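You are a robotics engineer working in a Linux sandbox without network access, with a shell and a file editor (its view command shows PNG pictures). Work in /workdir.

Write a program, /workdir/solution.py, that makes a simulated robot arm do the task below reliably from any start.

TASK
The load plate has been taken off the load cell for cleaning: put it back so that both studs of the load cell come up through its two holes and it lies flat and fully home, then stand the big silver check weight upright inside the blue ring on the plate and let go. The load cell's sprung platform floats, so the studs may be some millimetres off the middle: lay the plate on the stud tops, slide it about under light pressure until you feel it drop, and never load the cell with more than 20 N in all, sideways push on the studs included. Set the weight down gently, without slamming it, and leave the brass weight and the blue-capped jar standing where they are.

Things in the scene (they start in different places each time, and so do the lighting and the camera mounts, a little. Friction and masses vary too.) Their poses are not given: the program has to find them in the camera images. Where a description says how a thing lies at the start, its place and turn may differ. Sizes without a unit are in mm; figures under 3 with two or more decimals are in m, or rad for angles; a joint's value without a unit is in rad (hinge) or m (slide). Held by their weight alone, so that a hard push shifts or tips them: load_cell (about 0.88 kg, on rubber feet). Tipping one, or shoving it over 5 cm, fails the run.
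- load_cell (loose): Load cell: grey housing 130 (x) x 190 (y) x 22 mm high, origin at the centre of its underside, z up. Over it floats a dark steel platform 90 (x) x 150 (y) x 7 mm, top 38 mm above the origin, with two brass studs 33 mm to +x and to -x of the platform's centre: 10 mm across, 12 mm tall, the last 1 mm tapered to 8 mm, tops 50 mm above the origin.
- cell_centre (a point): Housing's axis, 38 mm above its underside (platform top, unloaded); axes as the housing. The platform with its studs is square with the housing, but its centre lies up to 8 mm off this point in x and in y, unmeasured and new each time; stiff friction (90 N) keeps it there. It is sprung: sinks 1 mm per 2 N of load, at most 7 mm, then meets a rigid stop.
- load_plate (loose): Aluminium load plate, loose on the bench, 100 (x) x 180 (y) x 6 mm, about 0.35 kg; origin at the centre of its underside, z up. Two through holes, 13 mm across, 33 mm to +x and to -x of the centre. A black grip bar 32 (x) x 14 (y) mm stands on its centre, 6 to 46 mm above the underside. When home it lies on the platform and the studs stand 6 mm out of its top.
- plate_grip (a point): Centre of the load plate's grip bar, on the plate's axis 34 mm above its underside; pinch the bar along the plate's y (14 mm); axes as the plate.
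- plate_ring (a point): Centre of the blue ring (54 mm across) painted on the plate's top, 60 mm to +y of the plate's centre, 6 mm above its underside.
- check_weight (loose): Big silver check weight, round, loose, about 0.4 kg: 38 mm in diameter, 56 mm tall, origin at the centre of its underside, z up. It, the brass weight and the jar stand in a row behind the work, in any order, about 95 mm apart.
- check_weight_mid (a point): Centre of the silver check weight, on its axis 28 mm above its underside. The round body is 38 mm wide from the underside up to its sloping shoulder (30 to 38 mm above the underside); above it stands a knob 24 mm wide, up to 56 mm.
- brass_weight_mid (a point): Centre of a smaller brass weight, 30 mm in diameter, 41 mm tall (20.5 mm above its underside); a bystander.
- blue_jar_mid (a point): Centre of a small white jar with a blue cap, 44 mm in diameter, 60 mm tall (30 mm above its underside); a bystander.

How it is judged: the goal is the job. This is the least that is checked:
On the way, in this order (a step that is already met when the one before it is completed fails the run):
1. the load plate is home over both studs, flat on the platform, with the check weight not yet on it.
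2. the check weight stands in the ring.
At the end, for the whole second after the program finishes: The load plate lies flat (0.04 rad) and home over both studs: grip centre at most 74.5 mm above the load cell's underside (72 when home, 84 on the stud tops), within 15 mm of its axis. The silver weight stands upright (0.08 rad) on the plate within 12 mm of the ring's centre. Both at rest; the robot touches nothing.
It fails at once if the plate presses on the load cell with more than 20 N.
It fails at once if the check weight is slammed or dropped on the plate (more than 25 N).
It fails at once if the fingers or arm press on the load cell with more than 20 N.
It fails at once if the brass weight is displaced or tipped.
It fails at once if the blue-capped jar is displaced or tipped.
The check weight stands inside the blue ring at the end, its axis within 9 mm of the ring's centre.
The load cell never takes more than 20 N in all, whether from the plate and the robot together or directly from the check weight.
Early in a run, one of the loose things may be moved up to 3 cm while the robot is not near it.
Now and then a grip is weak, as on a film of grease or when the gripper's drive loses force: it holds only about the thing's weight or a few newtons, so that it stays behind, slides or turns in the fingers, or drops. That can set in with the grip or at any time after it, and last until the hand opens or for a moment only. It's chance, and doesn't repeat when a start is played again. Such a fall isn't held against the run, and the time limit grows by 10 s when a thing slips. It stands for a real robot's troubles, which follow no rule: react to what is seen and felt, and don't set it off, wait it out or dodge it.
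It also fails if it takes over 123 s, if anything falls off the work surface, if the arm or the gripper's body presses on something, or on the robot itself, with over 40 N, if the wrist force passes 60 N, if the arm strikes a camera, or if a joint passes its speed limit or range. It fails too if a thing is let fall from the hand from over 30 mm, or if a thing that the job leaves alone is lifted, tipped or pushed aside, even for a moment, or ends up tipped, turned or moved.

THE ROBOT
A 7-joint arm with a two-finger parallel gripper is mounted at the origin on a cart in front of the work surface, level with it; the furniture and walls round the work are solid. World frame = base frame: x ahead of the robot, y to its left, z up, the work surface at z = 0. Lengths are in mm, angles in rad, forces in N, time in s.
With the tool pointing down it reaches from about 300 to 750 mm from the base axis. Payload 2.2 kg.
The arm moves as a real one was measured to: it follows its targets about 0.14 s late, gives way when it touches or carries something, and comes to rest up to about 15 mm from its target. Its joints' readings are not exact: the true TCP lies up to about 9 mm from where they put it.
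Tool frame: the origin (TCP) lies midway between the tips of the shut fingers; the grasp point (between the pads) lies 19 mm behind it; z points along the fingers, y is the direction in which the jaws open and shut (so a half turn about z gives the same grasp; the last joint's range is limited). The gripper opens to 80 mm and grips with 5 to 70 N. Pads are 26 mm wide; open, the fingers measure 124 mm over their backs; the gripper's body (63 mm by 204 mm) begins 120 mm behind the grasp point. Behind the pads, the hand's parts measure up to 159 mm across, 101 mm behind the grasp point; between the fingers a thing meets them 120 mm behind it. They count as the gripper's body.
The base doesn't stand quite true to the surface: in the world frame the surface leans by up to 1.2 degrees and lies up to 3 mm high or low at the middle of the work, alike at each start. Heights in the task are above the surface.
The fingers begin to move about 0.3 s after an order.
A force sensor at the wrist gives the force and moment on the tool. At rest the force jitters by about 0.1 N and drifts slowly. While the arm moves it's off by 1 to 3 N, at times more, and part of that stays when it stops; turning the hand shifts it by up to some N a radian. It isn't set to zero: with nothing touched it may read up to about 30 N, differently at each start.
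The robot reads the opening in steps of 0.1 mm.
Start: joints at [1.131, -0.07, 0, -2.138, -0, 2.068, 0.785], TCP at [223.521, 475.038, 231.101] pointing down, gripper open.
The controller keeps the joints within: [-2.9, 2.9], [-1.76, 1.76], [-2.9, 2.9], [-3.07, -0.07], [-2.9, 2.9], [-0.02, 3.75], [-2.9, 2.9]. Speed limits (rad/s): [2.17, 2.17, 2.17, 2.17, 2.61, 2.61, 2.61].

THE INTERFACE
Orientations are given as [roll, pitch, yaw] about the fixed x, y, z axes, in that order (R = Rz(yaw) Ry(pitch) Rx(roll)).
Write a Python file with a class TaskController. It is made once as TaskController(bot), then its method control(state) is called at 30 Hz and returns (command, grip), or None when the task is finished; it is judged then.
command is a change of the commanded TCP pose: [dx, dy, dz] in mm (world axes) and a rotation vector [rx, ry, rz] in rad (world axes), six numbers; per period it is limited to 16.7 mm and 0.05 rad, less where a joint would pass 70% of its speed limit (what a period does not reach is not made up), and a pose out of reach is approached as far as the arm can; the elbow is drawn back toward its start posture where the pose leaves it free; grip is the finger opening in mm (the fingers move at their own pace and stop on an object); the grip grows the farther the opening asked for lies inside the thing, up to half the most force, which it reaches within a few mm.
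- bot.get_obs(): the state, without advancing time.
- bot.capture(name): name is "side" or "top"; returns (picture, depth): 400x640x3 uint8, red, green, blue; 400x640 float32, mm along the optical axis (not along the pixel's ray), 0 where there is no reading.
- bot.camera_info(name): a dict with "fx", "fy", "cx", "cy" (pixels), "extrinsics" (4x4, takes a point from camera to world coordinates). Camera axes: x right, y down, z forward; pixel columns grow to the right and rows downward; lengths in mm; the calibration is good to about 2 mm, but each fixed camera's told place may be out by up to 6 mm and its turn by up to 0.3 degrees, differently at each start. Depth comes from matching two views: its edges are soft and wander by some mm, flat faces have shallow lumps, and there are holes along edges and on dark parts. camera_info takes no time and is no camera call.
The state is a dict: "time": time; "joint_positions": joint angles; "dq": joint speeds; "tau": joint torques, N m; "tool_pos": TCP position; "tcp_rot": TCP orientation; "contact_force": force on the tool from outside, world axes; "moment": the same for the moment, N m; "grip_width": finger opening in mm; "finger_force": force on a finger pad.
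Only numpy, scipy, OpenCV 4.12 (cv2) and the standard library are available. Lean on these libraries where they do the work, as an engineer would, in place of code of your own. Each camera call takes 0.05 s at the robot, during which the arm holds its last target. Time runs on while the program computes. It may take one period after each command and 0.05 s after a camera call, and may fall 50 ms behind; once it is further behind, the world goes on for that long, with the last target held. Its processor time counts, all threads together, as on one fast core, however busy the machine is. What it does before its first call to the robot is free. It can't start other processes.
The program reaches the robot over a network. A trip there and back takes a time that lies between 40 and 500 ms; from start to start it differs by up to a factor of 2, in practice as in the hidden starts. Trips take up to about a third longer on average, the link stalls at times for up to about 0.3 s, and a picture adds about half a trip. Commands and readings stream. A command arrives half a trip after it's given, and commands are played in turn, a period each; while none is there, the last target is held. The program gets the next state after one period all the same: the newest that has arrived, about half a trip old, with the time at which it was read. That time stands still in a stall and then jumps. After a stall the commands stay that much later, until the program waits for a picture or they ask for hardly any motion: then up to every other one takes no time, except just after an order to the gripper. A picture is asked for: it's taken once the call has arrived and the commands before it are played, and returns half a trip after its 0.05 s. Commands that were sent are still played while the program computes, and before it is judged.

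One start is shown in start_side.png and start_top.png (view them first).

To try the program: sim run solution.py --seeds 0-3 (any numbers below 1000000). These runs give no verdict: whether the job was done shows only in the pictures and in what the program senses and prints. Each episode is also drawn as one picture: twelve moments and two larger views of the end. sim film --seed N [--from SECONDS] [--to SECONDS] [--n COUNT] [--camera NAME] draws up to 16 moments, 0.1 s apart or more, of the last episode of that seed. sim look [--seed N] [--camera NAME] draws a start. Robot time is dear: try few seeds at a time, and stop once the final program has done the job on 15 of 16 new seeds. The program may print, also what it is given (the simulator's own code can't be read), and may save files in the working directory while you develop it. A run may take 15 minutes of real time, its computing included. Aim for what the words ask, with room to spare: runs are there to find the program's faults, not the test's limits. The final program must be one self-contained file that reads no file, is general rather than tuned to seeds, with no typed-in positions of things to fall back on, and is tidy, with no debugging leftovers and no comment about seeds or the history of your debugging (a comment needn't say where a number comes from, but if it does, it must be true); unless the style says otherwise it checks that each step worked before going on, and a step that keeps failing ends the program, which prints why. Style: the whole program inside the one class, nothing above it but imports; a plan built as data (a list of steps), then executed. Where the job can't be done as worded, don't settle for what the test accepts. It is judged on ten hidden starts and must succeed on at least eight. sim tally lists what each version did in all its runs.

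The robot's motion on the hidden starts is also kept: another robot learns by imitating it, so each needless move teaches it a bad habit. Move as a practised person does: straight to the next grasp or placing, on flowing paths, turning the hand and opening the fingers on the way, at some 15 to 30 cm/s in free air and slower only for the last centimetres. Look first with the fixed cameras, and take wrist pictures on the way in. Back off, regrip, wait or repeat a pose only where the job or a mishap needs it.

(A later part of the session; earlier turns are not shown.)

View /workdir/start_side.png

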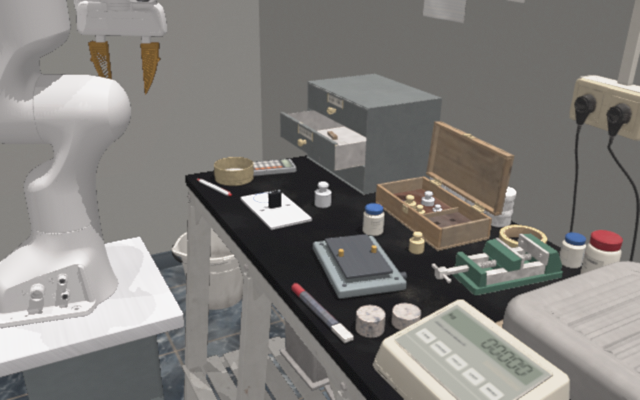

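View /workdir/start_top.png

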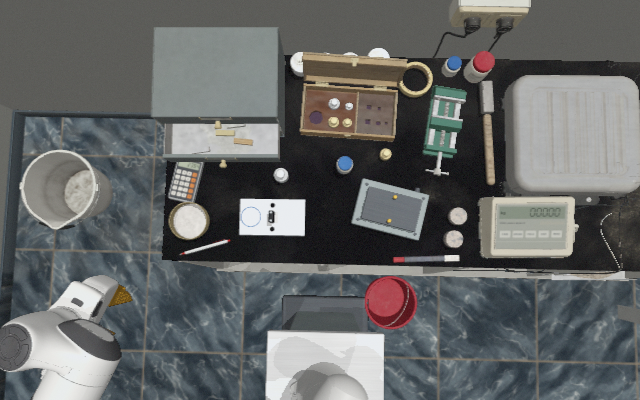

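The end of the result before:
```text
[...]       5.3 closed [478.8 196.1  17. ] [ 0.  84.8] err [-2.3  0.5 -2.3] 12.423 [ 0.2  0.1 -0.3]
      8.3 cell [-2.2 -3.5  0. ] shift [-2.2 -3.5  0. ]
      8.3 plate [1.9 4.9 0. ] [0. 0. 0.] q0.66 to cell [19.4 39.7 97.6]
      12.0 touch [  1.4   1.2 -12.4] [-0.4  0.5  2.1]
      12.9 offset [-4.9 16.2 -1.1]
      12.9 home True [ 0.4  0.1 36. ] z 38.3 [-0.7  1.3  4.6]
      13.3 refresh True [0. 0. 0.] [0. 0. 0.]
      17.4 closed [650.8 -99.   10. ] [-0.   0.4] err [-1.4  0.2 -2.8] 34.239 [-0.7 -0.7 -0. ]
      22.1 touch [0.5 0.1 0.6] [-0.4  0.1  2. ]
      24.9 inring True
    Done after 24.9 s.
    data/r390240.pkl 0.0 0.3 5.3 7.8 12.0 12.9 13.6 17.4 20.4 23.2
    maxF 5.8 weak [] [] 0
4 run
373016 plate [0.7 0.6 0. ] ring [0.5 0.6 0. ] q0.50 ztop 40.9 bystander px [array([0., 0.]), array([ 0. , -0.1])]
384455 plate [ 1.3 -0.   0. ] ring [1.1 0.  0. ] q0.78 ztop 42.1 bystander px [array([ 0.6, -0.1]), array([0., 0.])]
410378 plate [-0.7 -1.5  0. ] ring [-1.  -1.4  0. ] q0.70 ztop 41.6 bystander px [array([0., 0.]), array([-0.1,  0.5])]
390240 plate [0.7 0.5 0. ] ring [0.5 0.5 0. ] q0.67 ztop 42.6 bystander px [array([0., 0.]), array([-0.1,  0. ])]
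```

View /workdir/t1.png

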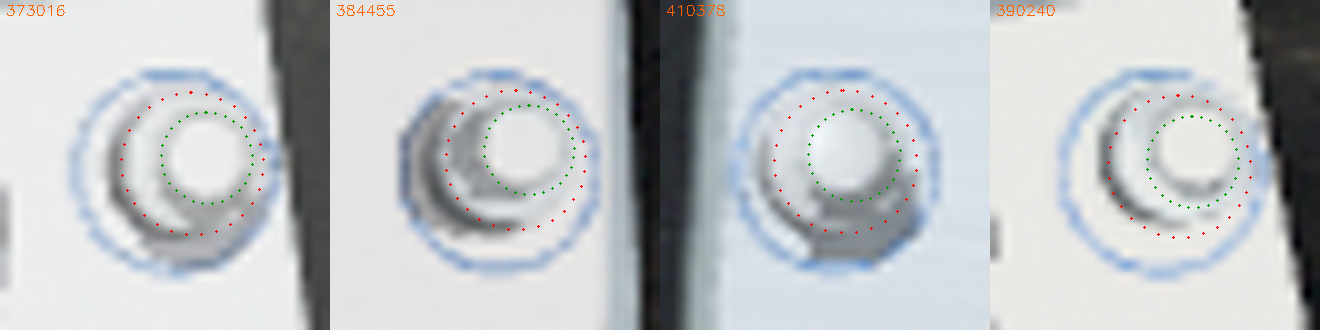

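```bash
cd /workdir && md5sum solution.py && sim run solution.py --seeds 104-109
```

```text
c7bd14c12a7e1ceab3888abb3174f3f0  solution.py
seed 104: ran (26.29 s, 0.17 s of it while the program computed)
  peaks (forces smoothed over 0.04 s; joint_speed as a share of its limit): {'wrist_N': 5.78, 'joint_speed': 0.41}
  printed:
    Done after 24.9 s.
seed 105: ran (26.23 s, 0.11 s of it while the program computed)
  peaks (forces smoothed over 0.04 s; joint_speed as a share of its limit): {'wrist_N': 5.19, 'joint_speed': 0.32}
  printed:
    Done after 24.8 s.
seed 106: ran (27.91 s, 0.12 s of it while the program computed)
  peaks (forces smoothed over 0.04 s; joint_speed as a share of its limit): {'wrist_N': 5.21, 'joint_speed': 0.32}
  printed:
    Done after 26.5 s.
seed 107: ran (27.58 s, 0.12 s of it while the program computed)
  peaks (forces smoothed over 0.04 s; joint_speed as a share of its limit): {'wrist_N': 6.4, 'joint_speed': 0.22}
  printed:
    Done after 26.2 s.
seed 108: ran (28.62 s, 0.17 s of it while the program computed)
  peaks (forces smoothed over 0.04 s; joint_speed as a share of its limit): {'wrist_N': 5.43, 'joint_speed': 0.44}
  printed:
    Done after 27.2 s.
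seed 109: ran (29.27 s, 0.24 s of it while the program computed)
  peaks (forces smoothed over 0.04 s; joint_speed as a share of its limit): {'wrist_N': 5.04, 'joint_speed': 0.4}
  printed:
    Done after 27.9 s.
seed 104 drawn, picture: /workdir/pics/film_68_104.png
seed 105 drawn, picture: /workdir/pics/film_68_105.png
seed 106 drawn, picture: /workdir/pics/film_68_106.png
seed 107 drawn, picture: /workdir/pics/film_68_107.png
seed 108 drawn, picture: /workdir/pics/film_68_108.png
seed 109 drawn, picture: /workdir/pics/film_68_109.png
6 run
```

View /workdir/pics/film_68_107.png

```bash
cd /workdir && python3 -c "
import cv2;print(cv2.imread('pics/film_68_107.png').shape)"; sim run solution.py --seeds 110-114 | grep -v printed
```

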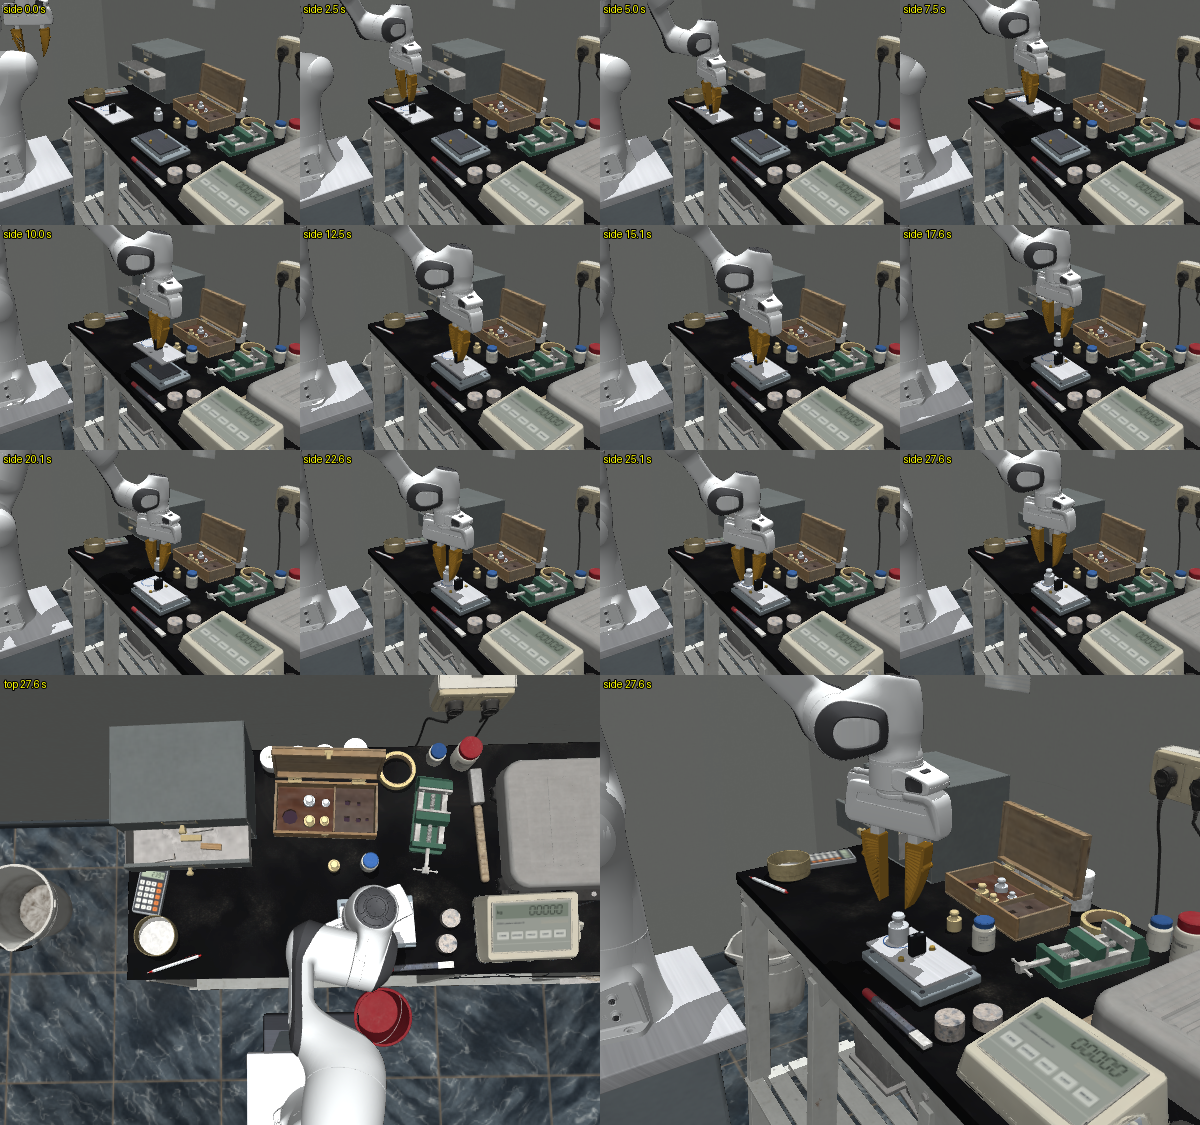

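```text
(1125, 1200, 3)
seed 110: ran (27.8 s, 0.13 s of it while the program computed)
  peaks (forces smoothed over 0.04 s; joint_speed as a share of its limit): {'wrist_N': 6.37, 'joint_speed': 0.37}
    Done after 26.4 s.
seed 111: ran (30.15 s, 0.12 s of it while the program computed)
  peaks (forces smoothed over 0.04 s; joint_speed as a share of its limit): {'wrist_N': 5.22, 'joint_speed': 0.26}
    7.7 s, carry plate: the grip is weak
    Done after 28.7 s.
seed 112: ran (27.55 s, 0.15 s of it while the program computed)
  peaks (forces smoothed over 0.04 s; joint_speed as a share of its limit): {'wrist_N': 5.1, 'joint_speed': 0.44}
    Done after 26.1 s.
seed 113: ran (29.39 s, 0.14 s of it while the program computed)
  peaks (forces smoothed over 0.04 s; joint_speed as a share of its limit): {'wrist_N': 5.14, 'joint_speed': 0.25}
    Done after 28.0 s.
seed 114: ran (25.09 s, 0.12 s of it while the program computed)
  peaks (forces smoothed over 0.04 s; joint_speed as a share of its limit): {'wrist_N': 6.14, 'joint_speed': 0.54}
    Done after 23.7 s.
seed 110 drawn, picture: /workdir/pics/film_73_110.png
seed 111 drawn, picture: /workdir/pics/film_73_111.png
seed 112 drawn, picture: /workdir/pics/film_73_112.png
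seed 113 drawn, picture: /workdir/pics/film_73_113.png
seed 114 drawn, picture: /workdir/pics/film_73_114.png
5 run
```

```bash
cd /workdir && sim run solution.py --seeds 115-119 | grep -v -E "printed|drawn"; sim tally | tail -3; python3 - <<'EOF'
import cv2,glob,numpy as np
T=[]
for s in range(104,120):
    im=cv2.imread(glob.glob('pics/film_*_%d.png'%s)[-1])[675:,600:]
    o=(im[...,2].astype(int)-im[...,0]>90)&(im[...,1]>im[...,0]+40)&(im[...,1]<im[...,2]-25);o[:,450:]=0;o[290:]=0
    n,l,st,ce=cv2.connectedComponentsWithStats(cv2.dilate(o.astype('uint8'),np.ones((5,25))));k=1+st[1:,4].argmax()
    u=int(ce[k][0]);v=st[k,1]+st[k,3]
    a=cv2.resize(im[v-20:v+120,u-80:u+90],None,fx=2.8,fy=2.8,interpolation=cv2.INTER_CUBIC);cv2.putText(a,str(s),(5,20),0,.7,(0,255,255),2);T.append(a)
cv2.imwrite('t1.png',np.vstack([np.hstack(T[i:i+4]) for i in range(0,16,4)]))
EOF
```

View /workdir/t1.png

```text
seed 115: ran (32.04 s, 0.09 s of it while the program computed)
  peaks (forces smoothed over 0.04 s; joint_speed as a share of its limit): {'wrist_N': 5.58, 'joint_speed': 0.59}
    19.0 s, carry weight: the load has slipped
    Done after 30.6 s.
seed 116: ran (26.42 s, 0.22 s of it while the program computed)
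  peaks (forces smoothed over 0.04 s; joint_speed as a share of its limit): {'wrist_N': 5.44, 'joint_speed': 0.41}
    Done after 25.0 s.
seed 117: ran (29.65 s, 0.06 s of it while the program computed)
  peaks (forces smoothed over 0.04 s; joint_speed as a share of its limit): {'wrist_N': 5.12, 'joint_speed': 0.3}
    7.2 s, carry plate: the grip is weak
    Done after 28.3 s.
seed 118: ran (26.44 s, 0.09 s of it while the program computed)
  peaks (forces smoothed over 0.04 s; joint_speed as a share of its limit): {'wrist_N': 5.15, 'joint_speed': 0.38}
    Done after 25.0 s.
seed 119: ran (29.37 s, 0.11 s of it while the program computed)
  peaks (forces smoothed over 0.04 s; joint_speed as a share of its limit): {'wrist_N': 6.47, 'joint_speed': 0.57}
    Done after 27.9 s.
5 run
version 8, dev.py: 4 runs, on seeds 14-17; peak wrist force 5 N, highest fall 75 mm, largest shift of a thing to be left alone 7 mm
version 9, dev.py: 4 runs, on seeds 100-103; peak wrist force 5 N, highest fall 0 mm, largest shift of a thing to be left alone 0 mm
version 10, solution.py as it stands: 16 runs, on seeds 104-119; peak wrist force 6 N, highest fall 0 mm, largest shift of a thing to be left alone 0 mm
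```

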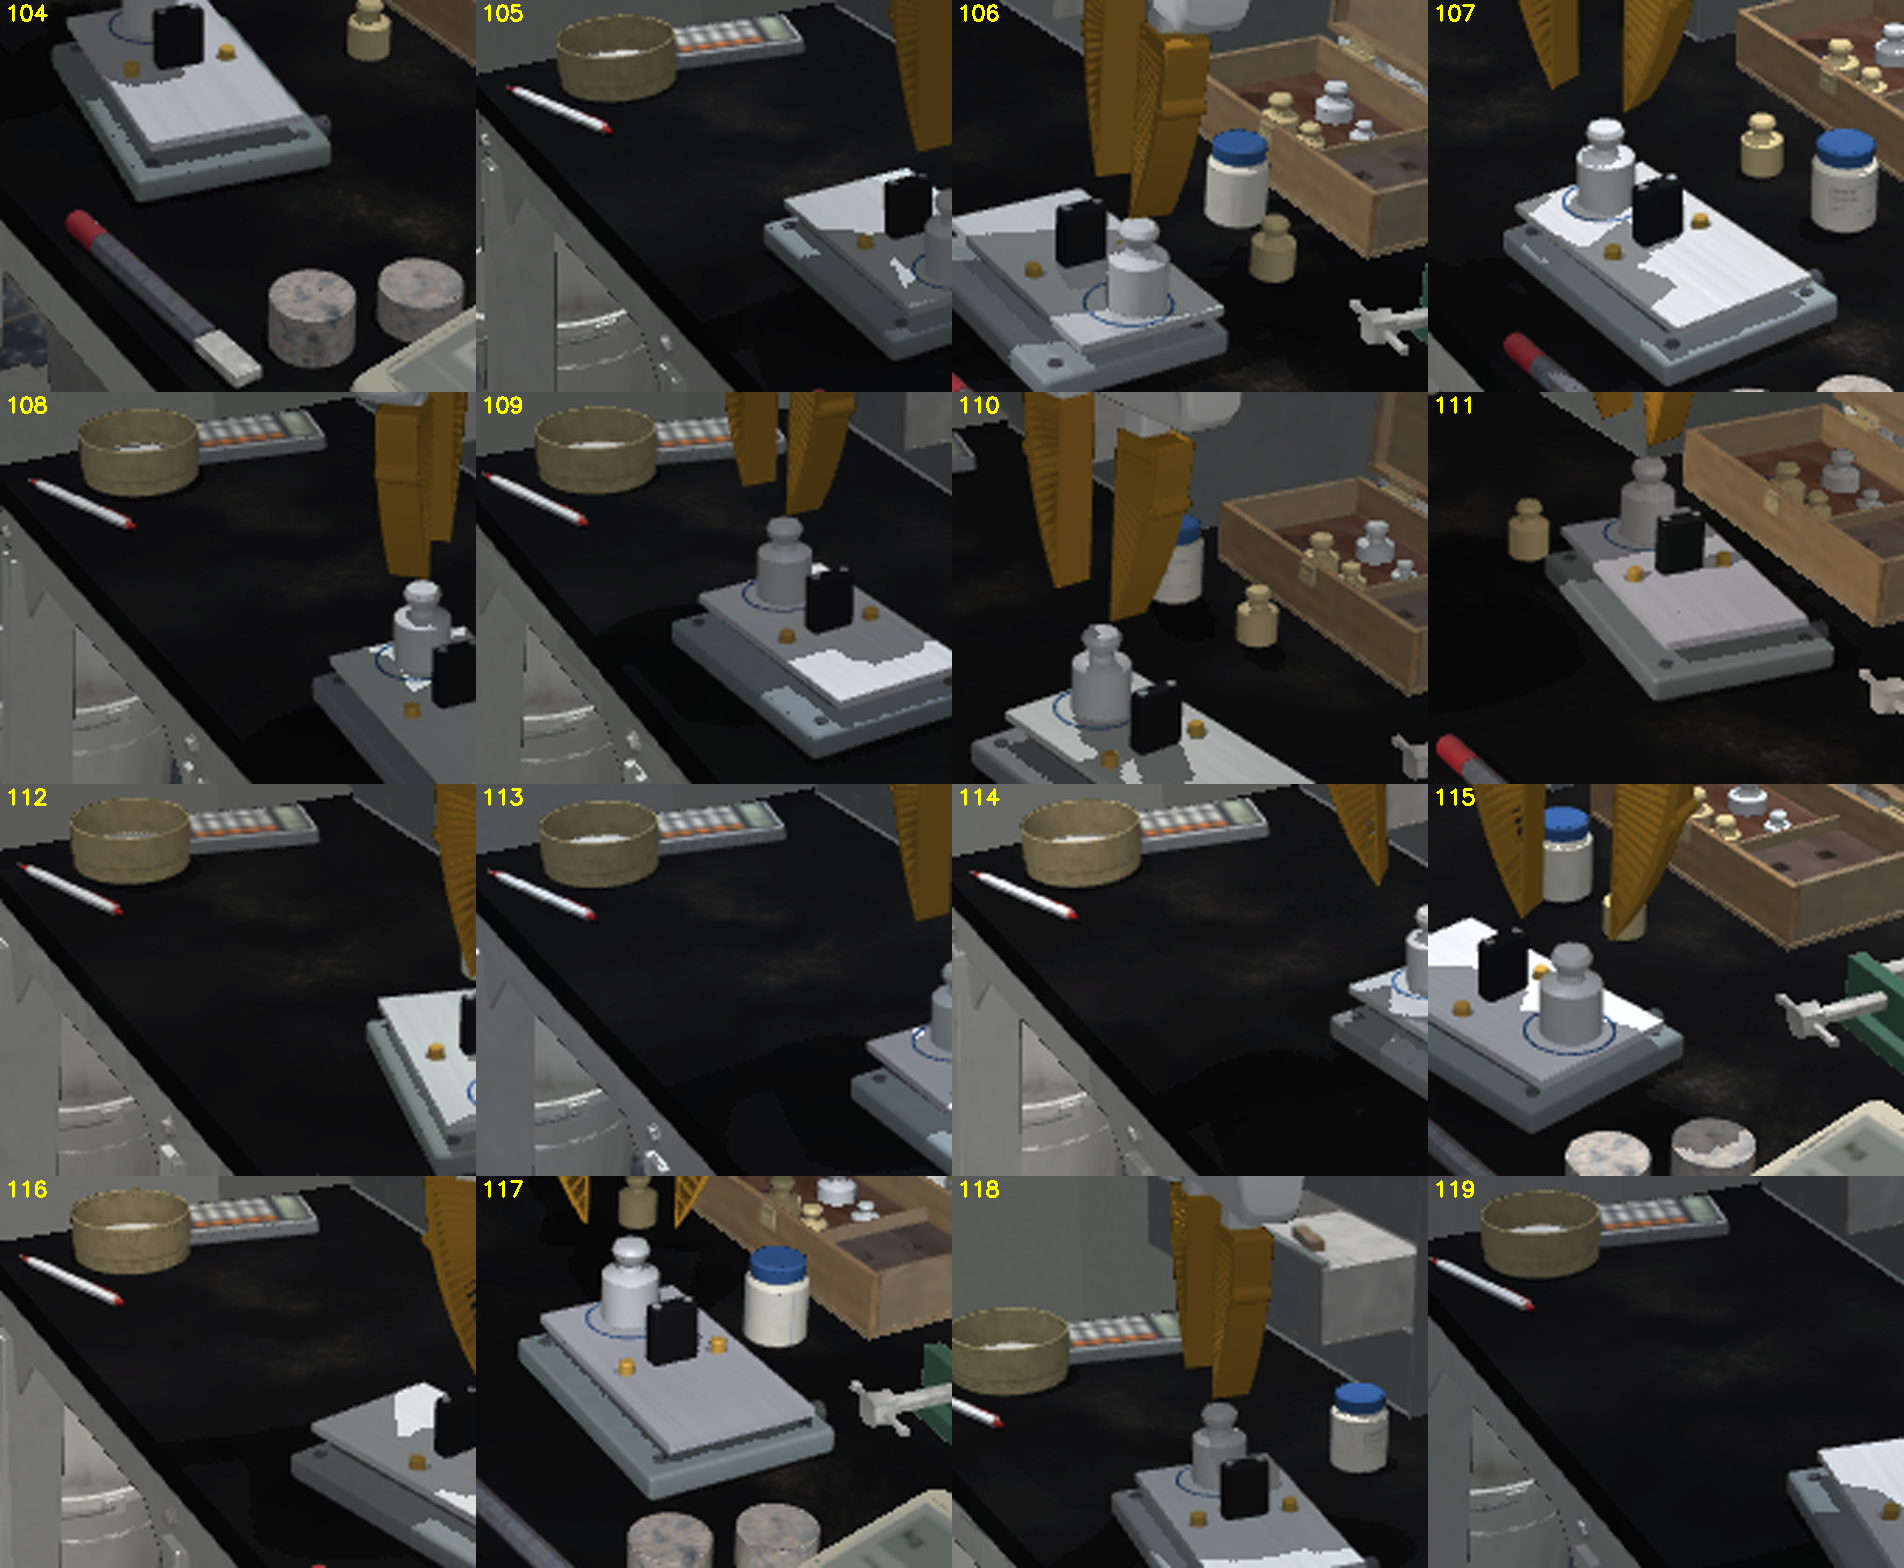

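```bash
cd /workdir && python3 - <<'EOF'
import cv2,glob,numpy as np
T=[]
for s in range(104,120):
    im=cv2.imread(glob.glob('pics/film_*_%d.png'%s)[-1])[675:,600:]
    a=cv2.resize(im[195:350,215:405],None,fx=2.6,fy=2.6,interpolation=cv2.INTER_CUBIC);cv2.putText(a,str(s),(5,20),0,.7,(0,255,255),2);T.append(a)
cv2.imwrite('t1.png',np.vstack([np.hstack(T[i:i+4]) for i in range(0,16,4)]))
EOF
md5sum solution.py; grep -n -i -E "dbg|seed|debug|open\(|pickle" solution.py; wc -l solution.py
```

View /workdir/t1.png

```text
c7bd14c12a7e1ceab3888abb3174f3f0  solution.py
1052 solution.py
```

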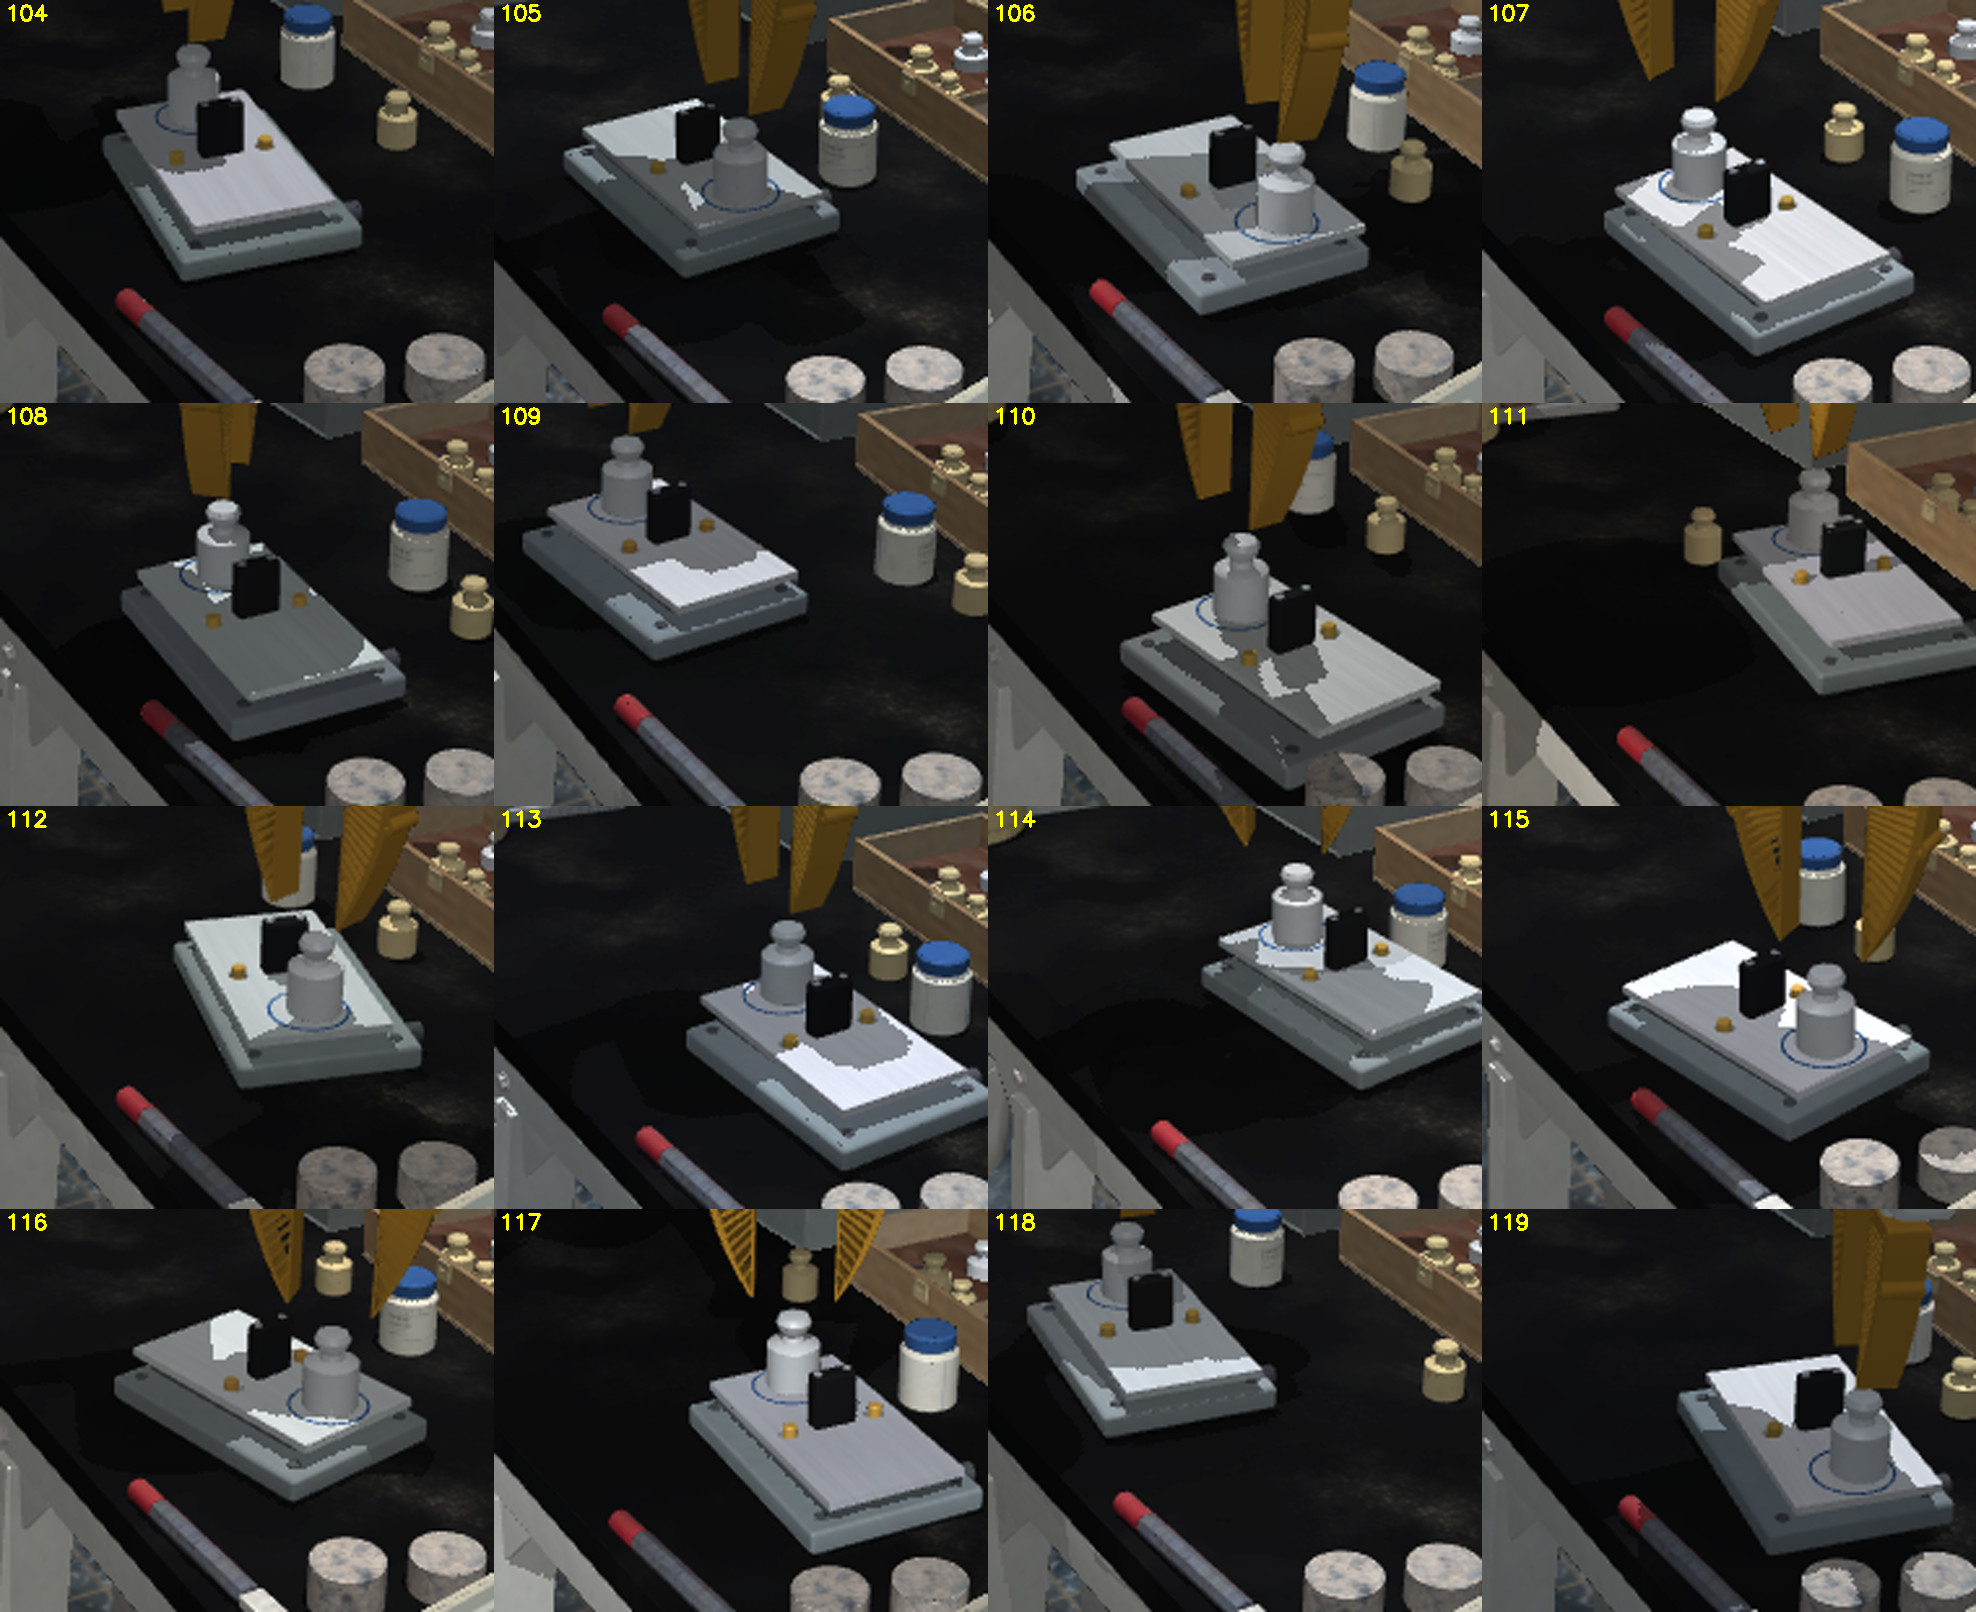

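View /workdir/pics/film_73_111.png

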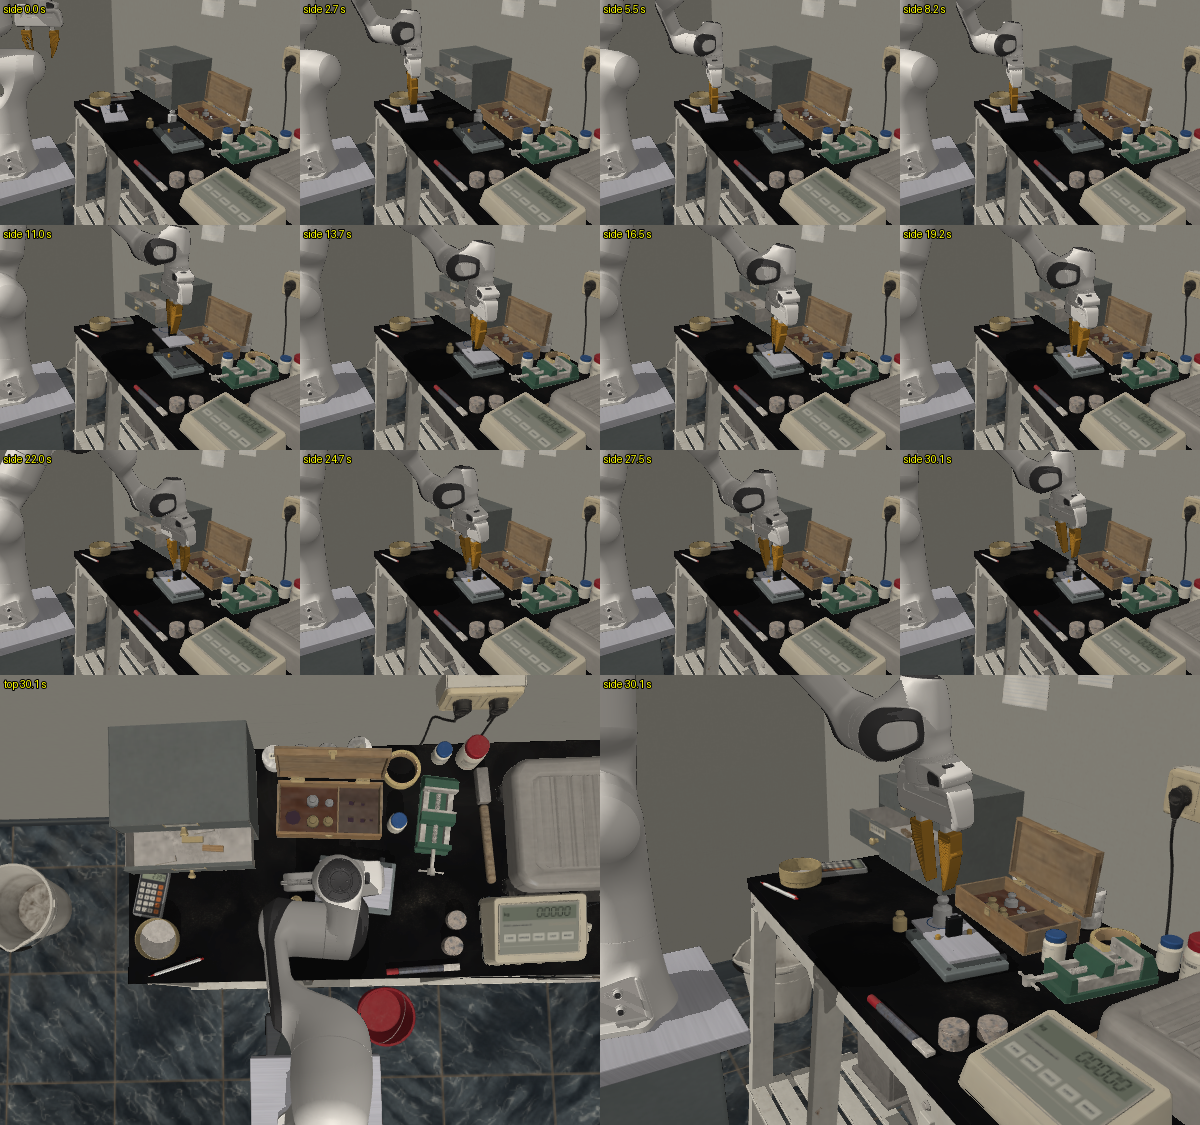

